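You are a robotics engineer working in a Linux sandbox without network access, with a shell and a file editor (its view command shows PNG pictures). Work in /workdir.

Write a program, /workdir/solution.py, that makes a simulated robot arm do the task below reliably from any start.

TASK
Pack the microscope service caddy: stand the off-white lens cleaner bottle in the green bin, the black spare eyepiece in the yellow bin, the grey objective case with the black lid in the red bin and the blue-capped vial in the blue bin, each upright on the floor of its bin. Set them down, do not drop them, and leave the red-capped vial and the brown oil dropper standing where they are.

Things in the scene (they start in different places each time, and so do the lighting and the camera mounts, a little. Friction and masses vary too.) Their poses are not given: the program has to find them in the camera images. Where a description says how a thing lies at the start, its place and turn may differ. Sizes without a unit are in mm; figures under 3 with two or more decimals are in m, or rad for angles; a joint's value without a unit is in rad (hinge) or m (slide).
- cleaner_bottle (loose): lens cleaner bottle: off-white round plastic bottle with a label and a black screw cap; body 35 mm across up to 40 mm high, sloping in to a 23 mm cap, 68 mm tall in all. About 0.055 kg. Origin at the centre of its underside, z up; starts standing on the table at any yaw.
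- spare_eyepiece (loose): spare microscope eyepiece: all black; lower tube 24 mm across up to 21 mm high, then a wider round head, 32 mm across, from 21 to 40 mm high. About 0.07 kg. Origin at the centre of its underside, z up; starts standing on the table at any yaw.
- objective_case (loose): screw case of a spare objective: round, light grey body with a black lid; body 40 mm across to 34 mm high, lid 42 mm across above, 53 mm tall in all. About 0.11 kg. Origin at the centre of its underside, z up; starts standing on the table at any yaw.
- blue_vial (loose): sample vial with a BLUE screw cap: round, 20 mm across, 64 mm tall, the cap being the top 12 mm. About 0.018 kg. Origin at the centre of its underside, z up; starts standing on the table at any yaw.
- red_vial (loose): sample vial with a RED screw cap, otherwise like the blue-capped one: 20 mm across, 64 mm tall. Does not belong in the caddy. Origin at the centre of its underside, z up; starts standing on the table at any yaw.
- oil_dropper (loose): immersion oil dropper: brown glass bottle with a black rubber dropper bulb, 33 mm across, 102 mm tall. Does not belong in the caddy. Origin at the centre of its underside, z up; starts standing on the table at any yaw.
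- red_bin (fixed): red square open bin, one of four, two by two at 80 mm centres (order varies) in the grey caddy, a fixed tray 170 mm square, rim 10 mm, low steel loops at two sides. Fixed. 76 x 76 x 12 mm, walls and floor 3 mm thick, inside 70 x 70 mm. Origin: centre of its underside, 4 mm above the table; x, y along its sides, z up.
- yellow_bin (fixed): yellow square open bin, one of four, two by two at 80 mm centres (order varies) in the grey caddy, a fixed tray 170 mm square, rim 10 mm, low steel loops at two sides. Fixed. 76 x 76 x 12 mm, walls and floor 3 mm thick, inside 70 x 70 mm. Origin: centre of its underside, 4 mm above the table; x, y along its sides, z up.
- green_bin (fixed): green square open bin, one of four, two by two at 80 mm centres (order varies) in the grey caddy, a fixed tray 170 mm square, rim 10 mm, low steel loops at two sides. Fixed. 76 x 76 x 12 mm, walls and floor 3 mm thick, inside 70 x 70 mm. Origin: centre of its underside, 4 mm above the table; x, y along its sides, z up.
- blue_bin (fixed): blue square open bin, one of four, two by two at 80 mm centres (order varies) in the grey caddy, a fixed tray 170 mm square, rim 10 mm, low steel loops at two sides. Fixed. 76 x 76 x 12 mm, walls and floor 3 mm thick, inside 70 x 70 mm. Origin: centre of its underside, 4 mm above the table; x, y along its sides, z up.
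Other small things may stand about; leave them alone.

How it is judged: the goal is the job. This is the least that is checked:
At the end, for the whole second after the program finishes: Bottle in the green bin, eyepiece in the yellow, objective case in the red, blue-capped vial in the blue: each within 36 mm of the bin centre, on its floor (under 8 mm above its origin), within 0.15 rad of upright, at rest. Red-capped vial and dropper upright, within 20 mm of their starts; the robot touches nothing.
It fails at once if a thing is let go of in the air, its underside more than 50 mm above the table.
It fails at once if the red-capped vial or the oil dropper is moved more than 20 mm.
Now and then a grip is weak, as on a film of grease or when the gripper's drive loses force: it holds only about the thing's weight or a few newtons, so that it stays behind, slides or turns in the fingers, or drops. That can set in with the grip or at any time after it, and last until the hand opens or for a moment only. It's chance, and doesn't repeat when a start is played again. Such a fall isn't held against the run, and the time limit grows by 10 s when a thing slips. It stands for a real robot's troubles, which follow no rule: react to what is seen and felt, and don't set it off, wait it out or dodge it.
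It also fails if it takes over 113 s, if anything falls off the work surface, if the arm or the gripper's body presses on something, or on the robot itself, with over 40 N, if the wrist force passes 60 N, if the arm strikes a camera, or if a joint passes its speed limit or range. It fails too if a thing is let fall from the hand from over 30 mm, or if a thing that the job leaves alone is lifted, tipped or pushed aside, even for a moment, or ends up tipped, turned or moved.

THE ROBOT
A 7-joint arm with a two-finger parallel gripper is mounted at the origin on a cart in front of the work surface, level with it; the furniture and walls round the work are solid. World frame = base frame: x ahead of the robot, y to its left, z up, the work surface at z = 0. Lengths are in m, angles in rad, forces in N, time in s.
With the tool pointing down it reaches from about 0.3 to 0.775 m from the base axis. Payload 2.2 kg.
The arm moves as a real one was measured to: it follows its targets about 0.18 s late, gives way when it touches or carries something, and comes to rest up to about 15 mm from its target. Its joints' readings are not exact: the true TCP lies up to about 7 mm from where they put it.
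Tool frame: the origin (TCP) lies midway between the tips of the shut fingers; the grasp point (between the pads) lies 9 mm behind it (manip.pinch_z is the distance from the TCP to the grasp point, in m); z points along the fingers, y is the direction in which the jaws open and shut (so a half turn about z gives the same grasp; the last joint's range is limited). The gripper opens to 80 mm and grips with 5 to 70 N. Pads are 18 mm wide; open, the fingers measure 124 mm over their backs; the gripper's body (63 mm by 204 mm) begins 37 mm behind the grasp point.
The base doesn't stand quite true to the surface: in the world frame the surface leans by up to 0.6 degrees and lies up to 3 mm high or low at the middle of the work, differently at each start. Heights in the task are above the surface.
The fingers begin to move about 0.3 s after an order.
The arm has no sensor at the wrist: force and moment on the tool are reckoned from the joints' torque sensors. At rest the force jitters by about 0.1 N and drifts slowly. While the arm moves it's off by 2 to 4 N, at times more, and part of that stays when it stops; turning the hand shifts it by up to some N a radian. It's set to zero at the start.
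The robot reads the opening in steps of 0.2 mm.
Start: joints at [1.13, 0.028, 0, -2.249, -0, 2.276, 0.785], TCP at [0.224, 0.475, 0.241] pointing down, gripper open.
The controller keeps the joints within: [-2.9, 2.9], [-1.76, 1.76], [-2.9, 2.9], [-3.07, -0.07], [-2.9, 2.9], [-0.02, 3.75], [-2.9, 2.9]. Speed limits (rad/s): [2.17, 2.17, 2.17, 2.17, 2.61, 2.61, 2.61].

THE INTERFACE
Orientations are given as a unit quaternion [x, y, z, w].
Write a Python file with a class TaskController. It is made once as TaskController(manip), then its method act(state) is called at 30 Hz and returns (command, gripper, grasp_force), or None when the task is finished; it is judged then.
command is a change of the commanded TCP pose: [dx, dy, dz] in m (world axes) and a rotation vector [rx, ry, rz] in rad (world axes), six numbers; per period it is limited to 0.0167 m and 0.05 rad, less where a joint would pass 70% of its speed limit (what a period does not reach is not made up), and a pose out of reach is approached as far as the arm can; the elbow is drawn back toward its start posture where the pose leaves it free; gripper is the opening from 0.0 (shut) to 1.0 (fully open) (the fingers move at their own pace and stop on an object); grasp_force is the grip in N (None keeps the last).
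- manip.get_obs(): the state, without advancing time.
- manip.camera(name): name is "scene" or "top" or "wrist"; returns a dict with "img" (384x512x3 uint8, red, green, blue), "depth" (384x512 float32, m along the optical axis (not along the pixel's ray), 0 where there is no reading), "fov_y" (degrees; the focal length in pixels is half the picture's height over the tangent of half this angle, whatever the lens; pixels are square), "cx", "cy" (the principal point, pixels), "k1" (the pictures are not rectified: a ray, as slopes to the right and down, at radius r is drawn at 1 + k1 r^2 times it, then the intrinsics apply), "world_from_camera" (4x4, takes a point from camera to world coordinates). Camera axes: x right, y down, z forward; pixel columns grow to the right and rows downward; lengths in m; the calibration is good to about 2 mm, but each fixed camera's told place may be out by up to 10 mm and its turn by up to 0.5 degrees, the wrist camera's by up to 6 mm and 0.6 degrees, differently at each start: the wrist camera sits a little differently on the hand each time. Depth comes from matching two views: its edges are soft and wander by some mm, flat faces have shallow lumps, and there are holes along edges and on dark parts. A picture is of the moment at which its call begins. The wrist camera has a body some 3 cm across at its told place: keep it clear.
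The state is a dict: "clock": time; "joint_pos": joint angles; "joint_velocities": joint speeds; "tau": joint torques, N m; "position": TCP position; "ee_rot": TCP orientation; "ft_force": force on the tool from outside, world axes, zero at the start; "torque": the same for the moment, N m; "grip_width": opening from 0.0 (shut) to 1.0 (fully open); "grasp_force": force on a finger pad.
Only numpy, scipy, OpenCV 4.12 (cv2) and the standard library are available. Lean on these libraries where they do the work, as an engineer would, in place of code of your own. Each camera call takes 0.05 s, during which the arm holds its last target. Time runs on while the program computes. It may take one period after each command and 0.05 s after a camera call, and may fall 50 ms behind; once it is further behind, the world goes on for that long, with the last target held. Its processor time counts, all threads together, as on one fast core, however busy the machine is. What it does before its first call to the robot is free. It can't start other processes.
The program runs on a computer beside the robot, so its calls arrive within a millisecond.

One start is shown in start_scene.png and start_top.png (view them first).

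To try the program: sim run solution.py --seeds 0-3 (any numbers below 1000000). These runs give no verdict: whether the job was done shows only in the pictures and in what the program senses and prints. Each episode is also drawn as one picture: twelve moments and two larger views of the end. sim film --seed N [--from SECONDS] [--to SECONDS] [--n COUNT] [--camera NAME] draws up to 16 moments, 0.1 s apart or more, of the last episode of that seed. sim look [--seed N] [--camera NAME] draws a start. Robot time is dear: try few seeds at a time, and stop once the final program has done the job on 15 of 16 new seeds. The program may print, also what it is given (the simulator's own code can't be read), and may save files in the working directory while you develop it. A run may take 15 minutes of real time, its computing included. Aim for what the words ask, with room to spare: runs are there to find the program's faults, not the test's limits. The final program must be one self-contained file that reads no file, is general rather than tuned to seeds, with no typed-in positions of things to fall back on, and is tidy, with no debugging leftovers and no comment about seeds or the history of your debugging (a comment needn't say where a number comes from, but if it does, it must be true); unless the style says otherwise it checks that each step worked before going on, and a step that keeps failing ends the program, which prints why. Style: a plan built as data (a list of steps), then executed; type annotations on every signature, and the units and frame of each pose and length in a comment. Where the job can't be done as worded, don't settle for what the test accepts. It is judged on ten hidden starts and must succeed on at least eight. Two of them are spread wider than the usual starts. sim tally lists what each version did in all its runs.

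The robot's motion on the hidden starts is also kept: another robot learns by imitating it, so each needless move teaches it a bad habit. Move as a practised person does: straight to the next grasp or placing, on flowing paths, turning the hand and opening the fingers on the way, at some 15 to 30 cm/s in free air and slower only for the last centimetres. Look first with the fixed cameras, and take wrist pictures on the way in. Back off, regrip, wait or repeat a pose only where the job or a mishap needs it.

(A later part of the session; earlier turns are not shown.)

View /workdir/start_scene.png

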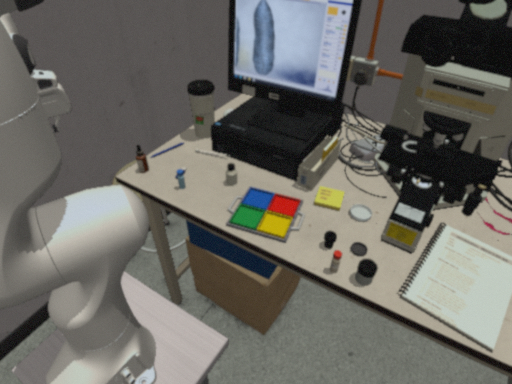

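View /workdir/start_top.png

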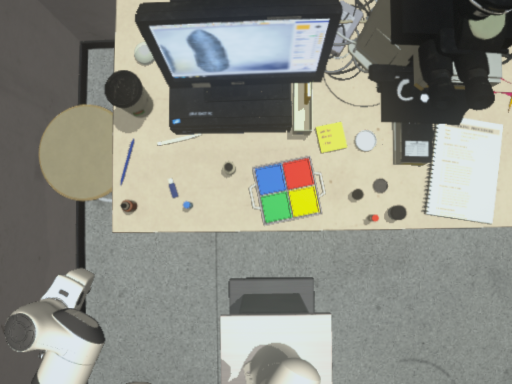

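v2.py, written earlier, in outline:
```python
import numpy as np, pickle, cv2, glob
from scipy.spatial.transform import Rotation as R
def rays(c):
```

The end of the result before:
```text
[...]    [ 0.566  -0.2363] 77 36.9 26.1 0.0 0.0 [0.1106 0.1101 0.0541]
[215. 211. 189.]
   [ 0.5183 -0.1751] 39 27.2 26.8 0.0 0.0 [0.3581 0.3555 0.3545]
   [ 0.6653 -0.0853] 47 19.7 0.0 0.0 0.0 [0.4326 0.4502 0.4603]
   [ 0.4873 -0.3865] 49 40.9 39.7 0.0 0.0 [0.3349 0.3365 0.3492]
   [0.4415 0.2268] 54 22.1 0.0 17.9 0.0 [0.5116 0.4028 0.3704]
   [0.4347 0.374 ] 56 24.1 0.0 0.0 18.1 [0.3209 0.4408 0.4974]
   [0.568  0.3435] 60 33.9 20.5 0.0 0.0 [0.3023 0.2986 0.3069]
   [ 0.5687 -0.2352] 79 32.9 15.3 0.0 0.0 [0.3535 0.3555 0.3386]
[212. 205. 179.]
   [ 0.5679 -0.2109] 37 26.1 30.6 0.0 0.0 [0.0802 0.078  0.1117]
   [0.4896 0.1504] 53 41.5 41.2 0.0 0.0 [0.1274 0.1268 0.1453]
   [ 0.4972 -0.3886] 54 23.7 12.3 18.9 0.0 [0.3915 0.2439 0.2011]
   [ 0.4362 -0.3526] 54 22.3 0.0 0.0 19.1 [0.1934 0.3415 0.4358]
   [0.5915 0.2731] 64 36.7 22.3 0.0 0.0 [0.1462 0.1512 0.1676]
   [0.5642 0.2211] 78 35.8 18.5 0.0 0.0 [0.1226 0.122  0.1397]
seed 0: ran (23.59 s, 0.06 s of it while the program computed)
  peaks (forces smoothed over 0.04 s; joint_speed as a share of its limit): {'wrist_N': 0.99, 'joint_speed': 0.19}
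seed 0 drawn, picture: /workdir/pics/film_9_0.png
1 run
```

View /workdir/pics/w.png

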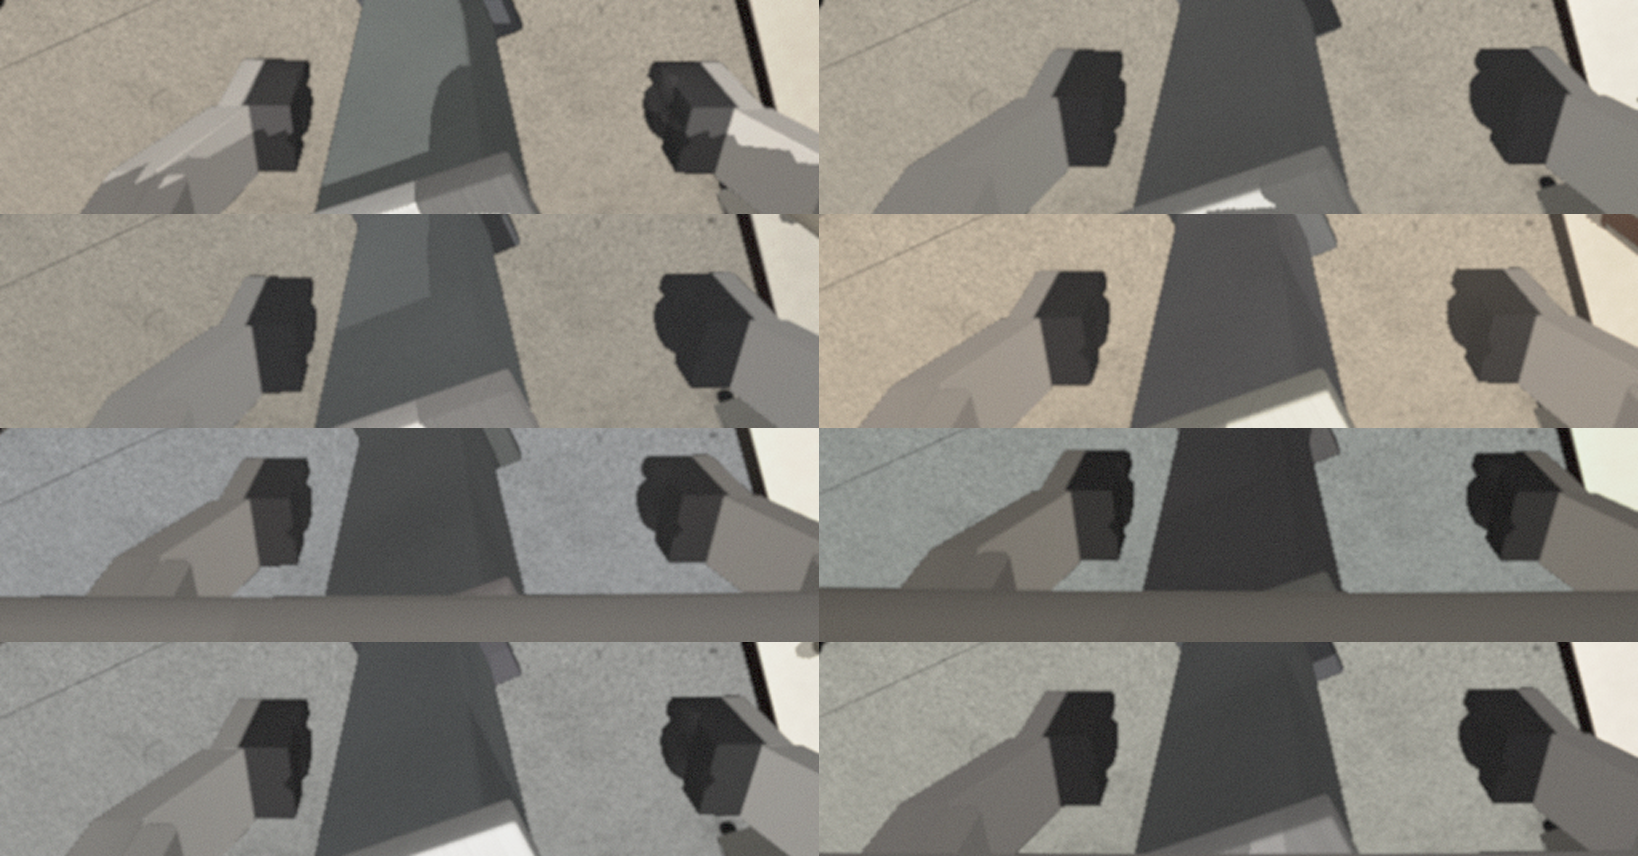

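```bash
cd /workdir; cat > v4.py <<'E'
from v2 import *
log,pics=pickle.load(open('fly.pkl','rb'))
for i,(s,c,y,g) in enumerate(log):
    if i%4==0 and i<440:
        M=R.from_quat(s['ee_rot']).as_matrix()
        print(f"{s['clock']:.2f}",(c*1000).round(1),((s['position']-c)*1000).round(1),f"{np.arctan2(M[1,0],M[0,0])-y:.3f}",M[:2,2].round(3),s['ft_force'].round(1),g,round(s['grip_width'],3),round(s['grasp_force'],1))
ims=[]
for s,c in pics[:12]:
    P=cloud(c);h=P[...,2]
    k=cv2.applyColorMap((np.clip((h+.01)/.12,0,1)*255).astype(np.uint8),cv2.COLORMAP_TURBO);k[c['depth']==0]=255
    ims.append(np.hstack([c['img'][...,::-1],k]))
ims=[ims[i] for i in (0,1,3,4,5,7,8,10)]
cv2.imwrite('pics/w.png',np.vstack([np.hstack(ims[i:i+2]) for i in range(0,8,2)]))
a,b=pickle.load(open('tops.pkl','rb'));print((a['depth']==0).sum(),((a['depth']==0)&(b['depth']==0)).sum())
E
python3 v4.py
```

View /workdir/pics/w.png

View /workdir/pics/film_9_0.png

```text
0.00 [224.4 475.1 242. ] [-0.2  0.1  0.1] 0.001 [0.001 0.001] [0. 0. 0.] 1.0 1.0 0.0
0.29 [229.  473.7 240.7] [-4.9  1.5  1.3] 0.014 [0.001 0.001] [ 0.1 -0.4  0.1] 1.0 1.0 0.0
0.42 [239.3 470.6 238. ] [-13.9   4.    4. ] 0.041 [0.001 0.001] [-0.8 -0.1 -0.5] 1.0 1.0 0.0
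0.56 [254.3 466.  234.1] [-22.5   5.4   7.6] 0.070 [0.001 0.001] [-2.1  0.7 -0.8] 1.0 1.0 0.0
0.69 [273.1 460.3 229.1] [-29.4   4.9  10.3] 0.092 [-0.001 -0.003] [-2.6  1.4 -0.9] 1.0 1.0 0.0
0.82 [295.  453.6 223.3] [-34.8   3.8  11.5] 0.109 [-0.    -0.004] [-0.3  0.9  0.4] 1.0 1.0 0.0
0.96 [319.1 446.3 217. ] [-39.    3.1  12.1] 0.122 [ 0.001 -0.005] [ 0.2  1.  -1.8] 1.0 1.0 0.0
1.09 [344.6 438.6 210.3] [-41.6   2.8  12.9] 0.132 [ 0.004 -0.006] [-0.1 -0.4 -0.7] 1.0 1.0 0.0
1.23 [370.6 430.7 203.4] [-42.9   2.3  13.5] 0.138 [ 0.007 -0.009] [ 1.3 -1.7 -0.9] 1.0 1.0 0.0
1.36 [396.3 422.9 196.7] [-43.1   1.6  13.7] 0.140 [ 0.009 -0.011] [ 0.6  0.2 -0.6] 1.0 1.0 0.0
1.49 [420.8 415.4 190.2] [-42.4   0.9  13.5] 0.137 [ 0.008 -0.012] [ 2.5 -0.9 -1.2] 1.0 1.0 0.0
1.62 [443.3 408.6 184.3] [-40.4  -0.1  13. ] 0.130 [ 0.007 -0.013] [ 3.4 -0.1 -0.8] 1.0 1.0 0.0
1.76 [463.  402.6 179.1] [-36.9  -1.2  11.9] 0.118 [ 0.007 -0.012] [ 3.2 -0.4 -2.8] 1.0 1.0 0.0
1.89 [479.  397.7 174.9] [-31.8  -2.3  10.2] 0.103 [ 0.008 -0.012] [ 4.2 -0.9 -1.2] 1.0 1.0 0.0
2.02 [490.6 394.2 171.8] [-25.   -3.6   8. ] 0.084 [ 0.01 -0.01] [ 4.1 -0.8 -2.7] 1.0 1.0 0.0
2.21 [496.7 392.3 170.2] [-12.8  -5.9   3.9] 0.052 [ 0.014 -0.009] [ 2.  -1.  -0.7] 1.0 1.0 0.0
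2.34 [497.5 392.1 168.3] [-6.2 -6.6  3.5] 0.034 [ 0.016 -0.009] [ 4.4 -2.8 -2.4] 1.0 1.0 0.0
2.48 [497.5 392.1 157. ] [-2.4 -7.  13.4] 0.023 [ 0.018 -0.01 ] [ 4.  -2.9 -1. ] 1.0 1.0 0.0
2.61 [497.5 392.1 140.9] [-2.8 -7.4 25.1] 0.020 [ 0.012 -0.013] [ 5.7 -3.2 -0. ] 1.0 1.0 0.0
2.79 [497.5 392.1 126.3] [-3.8 -7.2 23.4] 0.019 [ 0.005 -0.019] [ 4.1 -2.4  0.2] 1.0 1.0 0.0
2.92 [497.5 392.1 120. ] [-3.7 -7.  15.9] 0.019 [ 0.004 -0.021] [ 5.5 -2.5 -1.3] 1.0 1.0 0.0
3.06 [497.5 392.1 120. ] [-3.6 -7.   4.6] 0.019 [ 0.003 -0.021] [ 7.9 -2.  -2.3] 1.0 1.0 0.0
3.19 [497.5 392.1 120. ] [-3.7 -7.  -0.1] 0.018 [ 0.001 -0.02 ] [ 5.2 -4.2 -1.4] 1.0 1.0 0.0
3.33 [497.5 392.1 120. ] [-3.4 -6.4  0.1] 0.016 [ 0.    -0.018] [ 4.5 -3.7 -0.6] 1.0 1.0 0.0
3.46 [497.5 392.1 120. ] [-3.  -5.8  0.6] 0.015 [-0.    -0.015] [ 3.  -3.3 -0.1] 1.0 1.0 0.0
3.59 [497.5 392.1 120. ] [-3.1 -5.4  0.7] 0.014 [-0.001 -0.013] [ 2.8 -2.4 -0.7] 1.0 1.0 0.0
3.77 [497.5 392.1 120. ] [-3.3 -5.1  0.5] 0.012 [-0.003 -0.01 ] [ 3.1 -3.3 -1.5] 1.0 1.0 0.0
3.91 [497.5 392.1 120. ] [-3.4 -4.9  0.5] 0.012 [-0.005 -0.009] [ 3.3 -3.4 -1.4] 0.0 1.0 0.0
4.04 [497.5 392.1 120. ] [-3.6 -4.7  0.4] 0.011 [-0.006 -0.007] [ 2.8 -2.5 -0.9] 0.0 1.0 0.0
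4.17 [497.5 392.1 120. ] [-3.7 -4.5  0.4] 0.010 [-0.007 -0.006] [ 3.3 -2.2 -1. ] 0.0 0.958 0.0
4.31 [497.5 392.1 120. ] [-3.8 -4.3  0.3] 0.009 [-0.008 -0.005] [ 4.2 -2.7 -1.7] 0.0 0.806 0.0
4.44 [497.5 392.1 120. ] [-3.9 -4.1  0.3] 0.008 [-0.009 -0.003] [ 3.8 -2.9 -2.2] 0.0 0.64 0.0
4.58 [497.5 392.1 120. ] [-4.1 -4.   0.2] 0.007 [-0.01  -0.002] [ 3.9 -3.1 -1.6] 0.0 0.473 0.0
4.71 [497.5 392.1 120. ] [-4.1 -3.8  0.2] 0.007 [-0.011 -0.001] [ 3.5 -3.1 -1.2] 0.0 0.309 0.0
4.84 [497.5 392.1 120. ] [-4.1 -3.8  0.2] 0.007 [-0.011 -0.001] [ 3.5 -3.1 -1.3] 0.0 0.142 0.0
4.97 [497.5 392.1 120. ] [-4.1 -3.8  0.1] 0.007 [-0.011 -0.001] [ 3.3 -3.2 -1.7] 0.0 0.015 0.0
5.11 [497.5 392.1 120. ] [-4.1 -3.8  0.1] 0.007 [-0.011 -0.001] [ 3.3 -3.3 -1.4] 0.0 0.006 0.0
5.24 [497.5 392.1 120. ] [-4.1 -3.8  0.1] 0.007 [-0.011 -0.001] [ 3.2 -3.3 -1.3] 0.0 0.006 0.0
5.42 [497.5 392.1 120. ] [-4.1 -3.8  0.1] 0.007 [-0.011 -0.001] [ 3.2 -3.4 -1.3] 0.5 0.006 0.0
5.56 [497.5 392.1 120. ] [-4.1 -3.8  0.1] 0.007 [-0.011 -0.001] [ 3.3 -3.4 -1.3] 0.5 0.006 0.0
5.69 [497.5 392.1 120. ] [-4.1 -3.8  0. ] 0.007 [-0.011 -0.001] [ 3.2 -3.6 -1.4] 0.5 0.021 0.0
5.83 [497.5 392.1 120. ] [-4.1 -3.7  0. ] 0.007 [-0.011 -0.001] [ 3.2 -3.4 -1.4] 0.5 0.161 0.0
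5.96 [497.5 392.1 120. ] [-4.1 -3.8  0. ] 0.007 [-0.011 -0.001] [ 3.3 -3.5 -1.5] 0.5 0.324 0.0
6.09 [497.5 392.1 120. ] [-4.1 -3.7  0. ] 0.007 [-0.011 -0.001] [ 3.4 -3.4 -1.6] 0.5 0.473 0.0
6.22 [497.5 392.1 120. ] [-4.1 -3.7 -0. ] 0.007 [-0.011 -0.001] [ 3.4 -3.4 -1.7] 0.5 0.497 0.0
6.36 [497.5 392.1 120. ] [-4.1 -3.7 -0. ] 0.007 [-0.011 -0.001] [ 3.6 -3.3 -1.7] 0.5 0.5 0.0
6.49 [497.5 392.1 120. ] [-4.  -3.7 -0. ] 0.007 [-0.011 -0.001] [ 3.6 -3.3 -1.5] 0.5 0.5 0.0
6.67 [498.1 392.1 120. ] [-4.6 -3.7 -0. ] 0.007 [-0.012 -0.001] [ 3.5 -3.1 -1.4] 1.0 0.5 0.0
6.81 [500.3 392.1 120. ] [-6.7 -3.7  0.1] 0.007 [-0.011 -0.001] [ 2.8 -3.1 -1.7] 1.0 0.5 0.0
6.94 [503.6 392.1 120. ] [-9.  -3.8  0.7] 0.006 [-0.01 -0.  ] [ 2.9 -2.5 -1. ] 1.0 0.515 0.0
7.08 [507.5 392.1 120. ] [-10.7  -4.1   2. ] 0.005 [-0.007  0.001] [ 2.8 -2.5 -1.3] 1.0 0.655 0.0
7.21 [511.4 392.1 120. ] [-11.2  -4.3   3.1] 0.002 [-0.004  0.004] [ 4.  -1.3 -1.7] 1.0 0.818 0.0
7.34 [514.8 392.1 120. ] [-10.6  -4.3   3.2] -0.001 [-0.     0.006] [ 3.8 -4.2 -1.9] 1.0 0.973 0.0
7.47 [517.  392.1 120. ] [-8.9 -4.1  2.8] -0.003 [0.003 0.007] [ 5.7 -4.2 -2.1] 1.0 0.997 0.0
7.61 [517.5 392.2 120. ] [-6.3 -3.8  2.2] -0.005 [0.004 0.008] [ 5.4 -1.9 -1.3] 1.0 1.0 0.0
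7.74 [517.5 393.6 120. ] [-4.6 -5.   1.9] -0.006 [0.005 0.008] [ 5.7 -1.3 -1.9] 1.0 1.0 0.0
7.88 [517.5 396.4 120. ] [-4.1 -7.   1.8] -0.005 [0.004 0.008] [ 6.  -2.1 -1. ] 1.0 1.0 0.0
8.01 [517.5 400.1 120. ] [-4.1 -8.6  2. ] -0.002 [0.004 0.009] [ 4.9 -2.9 -0.7] 1.0 1.0 0.0
8.14 [517.5 404.1 120. ] [-4.2 -9.7  2.3] 0.001 [0.003 0.01 ] [ 5.  -2.3 -0.4] 1.0 1.0 0.0
8.28 [517.5 407.8 120. ] [ -4.1 -10.    2.4] 0.005 [0.002 0.011] [ 3.5 -3.8  0.5] 1.0 1.0 0.0
8.41 [517.5 410.6 120. ] [-3.9 -9.4  2.4] 0.006 [0.001 0.012] [ 3.  -3.6 -0. ] 1.0 1.0 0.0
8.54 [517.5 412.  120. ] [-3.6 -7.8  2.3] 0.006 [0.    0.013] [ 4.8 -2.6 -0.6] 1.0 1.0 0.0
8.68 [517.5 412.1 120.6] [-3.3 -5.7  1.6] 0.006 [-0.     0.013] [ 4.  -3.8 -0.8] 1.0 1.0 0.0
8.81 [517.5 412.1 122.8] [-2.9 -4.9 -0.7] 0.006 [-0.     0.013] [ 4.3 -3.4 -1.1] 1.0 1.0 0.0
8.94 [517.5 412.1 126.1] [-2.5 -4.6 -3.3] 0.006 [-0.     0.013] [ 3.5 -3.5 -0.9] 1.0 1.0 0.0
9.07 [517.5 412.1 130. ] [-1.8 -4.  -5.8] 0.006 [-0.     0.013] [ 2.5 -5.1 -1.2] 1.0 1.0 0.0
9.21 [517.5 412.1 133.9] [-0.9 -3.3 -7.9] 0.006 [-0.     0.013] [ 3.4 -4.1 -0.5] 1.0 1.0 0.0
9.34 [517.5 412.1 137.2] [ 0.1 -2.4 -9.1] 0.006 [-0.     0.012] [ 5.2 -2.9 -0.4] 1.0 1.0 0.0
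9.47 [517.5 412.1 139.4] [ 0.7 -1.8 -8.9] 0.006 [-0.     0.012] [ 4.8 -4.2 -2.1] 1.0 1.0 0.0
9.61 [517.5 412.1 140.4] [ 1.  -1.6 -7. ] 0.006 [-0.     0.012] [ 3.6 -4.3 -1.5] 1.0 1.0 0.0
9.74 [517.5 412.1 147.8] [  1.   -1.5 -12.4] 0.006 [-0.     0.012] [ 4.1 -4.9 -1.7] 1.0 1.0 0.0
9.88 [517.5 412.1 159.4] [  1.1  -1.4 -21.1] 0.006 [-0.001  0.012] [ 4.4 -4.4 -1. ] 1.0 1.0 0.0
10.01 [517.5 412.1 168.5] [  1.4  -1.  -22.2] 0.006 [-0.001  0.012] [ 2.4 -4.  -2.9] 1.0 1.0 0.0
10.14 [518.1 411.1 170. ] [  1.1   0.3 -12. ] 0.007 [-0.001  0.013] [ 5.8 -2.  -1. ] 1.0 1.0 0.0
10.28 [522.4 404.  170. ] [-3.4  7.3 -3.6] 0.013 [0.    0.014] [ 5.  -5.3 -1.4] 1.0 1.0 0.0
10.41 [530.2 391.2 170. ] [-10.2  18.7  -1.7] 0.022 [0.    0.014] [ 4.1 -1.8 -0.9] 1.0 1.0 0.0
10.54 [540.6 374.1 170. ] [-15.1  28.4  -1.8] 0.023 [0.001 0.013] [ 2.9 -2.1 -0.5] 1.0 1.0 0.0
10.68 [552.8 354.1 170. ] [-16.6  34.1  -1.7] 0.014 [0.003 0.011] [ 3.3 -2.3 -1.5] 1.0 1.0 0.0
10.81 [565.8 332.7 170. ] [-16.4  36.5  -1.7] 0.004 [0.005 0.007] [ 4.  -2.5  0.2] 1.0 1.0 0.0
10.94 [578.8 311.3 170. ] [-15.4  36.2  -1.6] 0.001 [0.008 0.003] [ 4.2 -2.6 -2.2] 1.0 1.0 0.0
11.07 [591.  291.3 170. ] [-14.1  33.3  -1.5] -0.001 [ 0.01  -0.001] [ 2.8 -3.  -2.7] 1.0 1.0 0.0
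11.21 [601.4 274.2 170. ] [-12.5  28.1  -1.4] -0.003 [ 0.012 -0.004] [ 4.7 -3.2 -0.9] 1.0 1.0 0.0
11.34 [609.2 261.3 170. ] [-10.4  20.8  -1.3] -0.007 [ 0.013 -0.007] [ 3.  -1.8 -1.6] 1.0 1.0 0.0
11.53 [613.5 254.2 170. ] [-5.7  7.6 -1.3] -0.016 [ 0.013 -0.01 ] [ 4.9 -2.8 -0.1] 1.0 1.0 0.0
11.66 [614.1 253.3 168.3] [-3.3  1.6  0.4] -0.021 [ 0.013 -0.01 ] [ 4.6 -3.5 -0.3] 1.0 1.0 0.0
11.79 [614.1 253.3 157. ] [-2.1 -1.3 11.6] -0.023 [ 0.013 -0.01 ] [ 6.2 -4.  -1.1] 1.0 1.0 0.0
11.93 [614.1 253.3 140.9] [-2.6 -1.8 25.2] -0.024 [ 0.009 -0.012] [ 7.1 -3.3  0.4] 1.0 1.0 0.0
12.11 [614.1 253.3 126.3] [-3.7 -2.4 24.1] -0.023 [-0.    -0.017] [ 5.6 -3.2  1.6] 1.0 1.0 0.0
12.24 [614.1 253.3 120. ] [-3.6 -2.4 16.2] -0.022 [-0.002 -0.02 ] [ 4.2 -3.3  1. ] 1.0 1.0 0.0
12.38 [614.1 253.3 120. ] [-3.6 -2.2  4.6] -0.022 [-0.003 -0.02 ] [ 4.1 -4.1  1.4] 1.0 1.0 0.0
12.51 [614.1 253.3 120. ] [-3.7 -2.1 -0.1] -0.022 [-0.004 -0.02 ] [ 7.1 -3.8 -0.8] 1.0 1.0 0.0
12.64 [614.1 253.3 120. ] [-3.5 -2.  -0.1] -0.022 [-0.004 -0.018] [ 6.7 -3.5 -0.4] 1.0 1.0 0.0
12.78 [614.1 253.3 120. ] [-3.4 -1.9 -0.1] -0.022 [-0.004 -0.017] [ 6.9 -3.  -0.7] 1.0 1.0 0.0
12.91 [614.1 253.3 120. ] [-3.5 -1.8 -0.2] -0.023 [-0.004 -0.016] [ 6.9 -3.7 -0.3] 1.0 1.0 0.0
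13.09 [614.1 253.3 120. ] [-3.5 -1.6 -0.2] -0.023 [-0.005 -0.014] [ 7.3 -3.8 -0.1] 1.0 1.0 0.0
13.22 [614.1 253.3 128.8] [-3.6 -1.6 -9. ] -0.023 [-0.005 -0.014] [ 7.1 -4.2 -0.1] 1.0 1.0 0.0
13.36 [614.1 253.3 147.5] [ -2.8  -1.1 -26.5] -0.023 [-0.003 -0.012] [ 4.7 -4.5 -0.5] 1.0 1.0 0.0
13.49 [614.1 253.3 164.8] [ -0.2   0.1 -34.8] -0.023 [ 0.005 -0.007] [ 3.4 -3.4 -2.3] 1.0 1.0 0.0
13.62 [614.1 253.1 170. ] [  1.3   1.2 -22.2] -0.023 [ 0.009 -0.004] [ 6.3 -6.7 -2.8] 1.0 1.0 0.0
13.76 [612.9 249.6 170. ] [ 2.5  5.  -5.6] -0.021 [ 0.011 -0.001] [ 6.1 -3.6 -2. ] 1.0 1.0 0.0
13.89 [610.4 241.6 170. ] [ 5.1 11.8  0.6] -0.016 [0.011 0.001] [ 4.1 -1.3  0.7] 1.0 1.0 0.0
14.03 [606.5 229.7 170. ] [ 9.9 19.7  0.1] -0.011 [ 0.01 -0.  ] [ 4.6 -2.2 -1.4] 1.0 1.0 0.0
14.16 [601.5 214.2 170. ] [14.6 26.6 -2.4] -0.009 [ 0.003 -0.003] [ 5.2 -3.2 -0.5] 1.0 1.0 0.0
14.29 [595.5 195.6 170. ] [17.8 32.1 -4.2] -0.005 [-0.006 -0.006] [ 5.3 -3.4 -1.7] 1.0 1.0 0.0
14.43 [588.7 174.4 170. ] [20.8 36.6 -4.2] -0.001 [-0.009 -0.006] [ 4.6 -4.5 -1.1] 1.0 1.0 0.0
14.56 [581.1 150.9 170. ] [23.3 39.9 -3.7] 0.003 [-0.01  -0.008] [ 4.1 -4.4 -2.7] 1.0 1.0 0.0
14.69 [572.9 125.6 170. ] [25.1 42.1 -3.5] 0.006 [-0.01 -0.01] [ 5.5 -3.5 -2. ] 1.0 1.0 0.0
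14.82 [564.3  98.8 170. ] [26.4 43.4 -3.5] 0.008 [-0.011 -0.012] [ 5.7 -4.3 -1. ] 1.0 1.0 0.0
14.96 [555.4  71.1 170. ] [27.1 44.1 -3.6] 0.010 [-0.012 -0.014] [ 4.8 -3.1 -0.9] 1.0 1.0 0.0
15.09 [546.3  42.9 170. ] [27.3 44.  -3.7] 0.012 [-0.013 -0.015] [ 4.8 -3.4  0.6] 1.0 1.0 0.0
14024 8123
```

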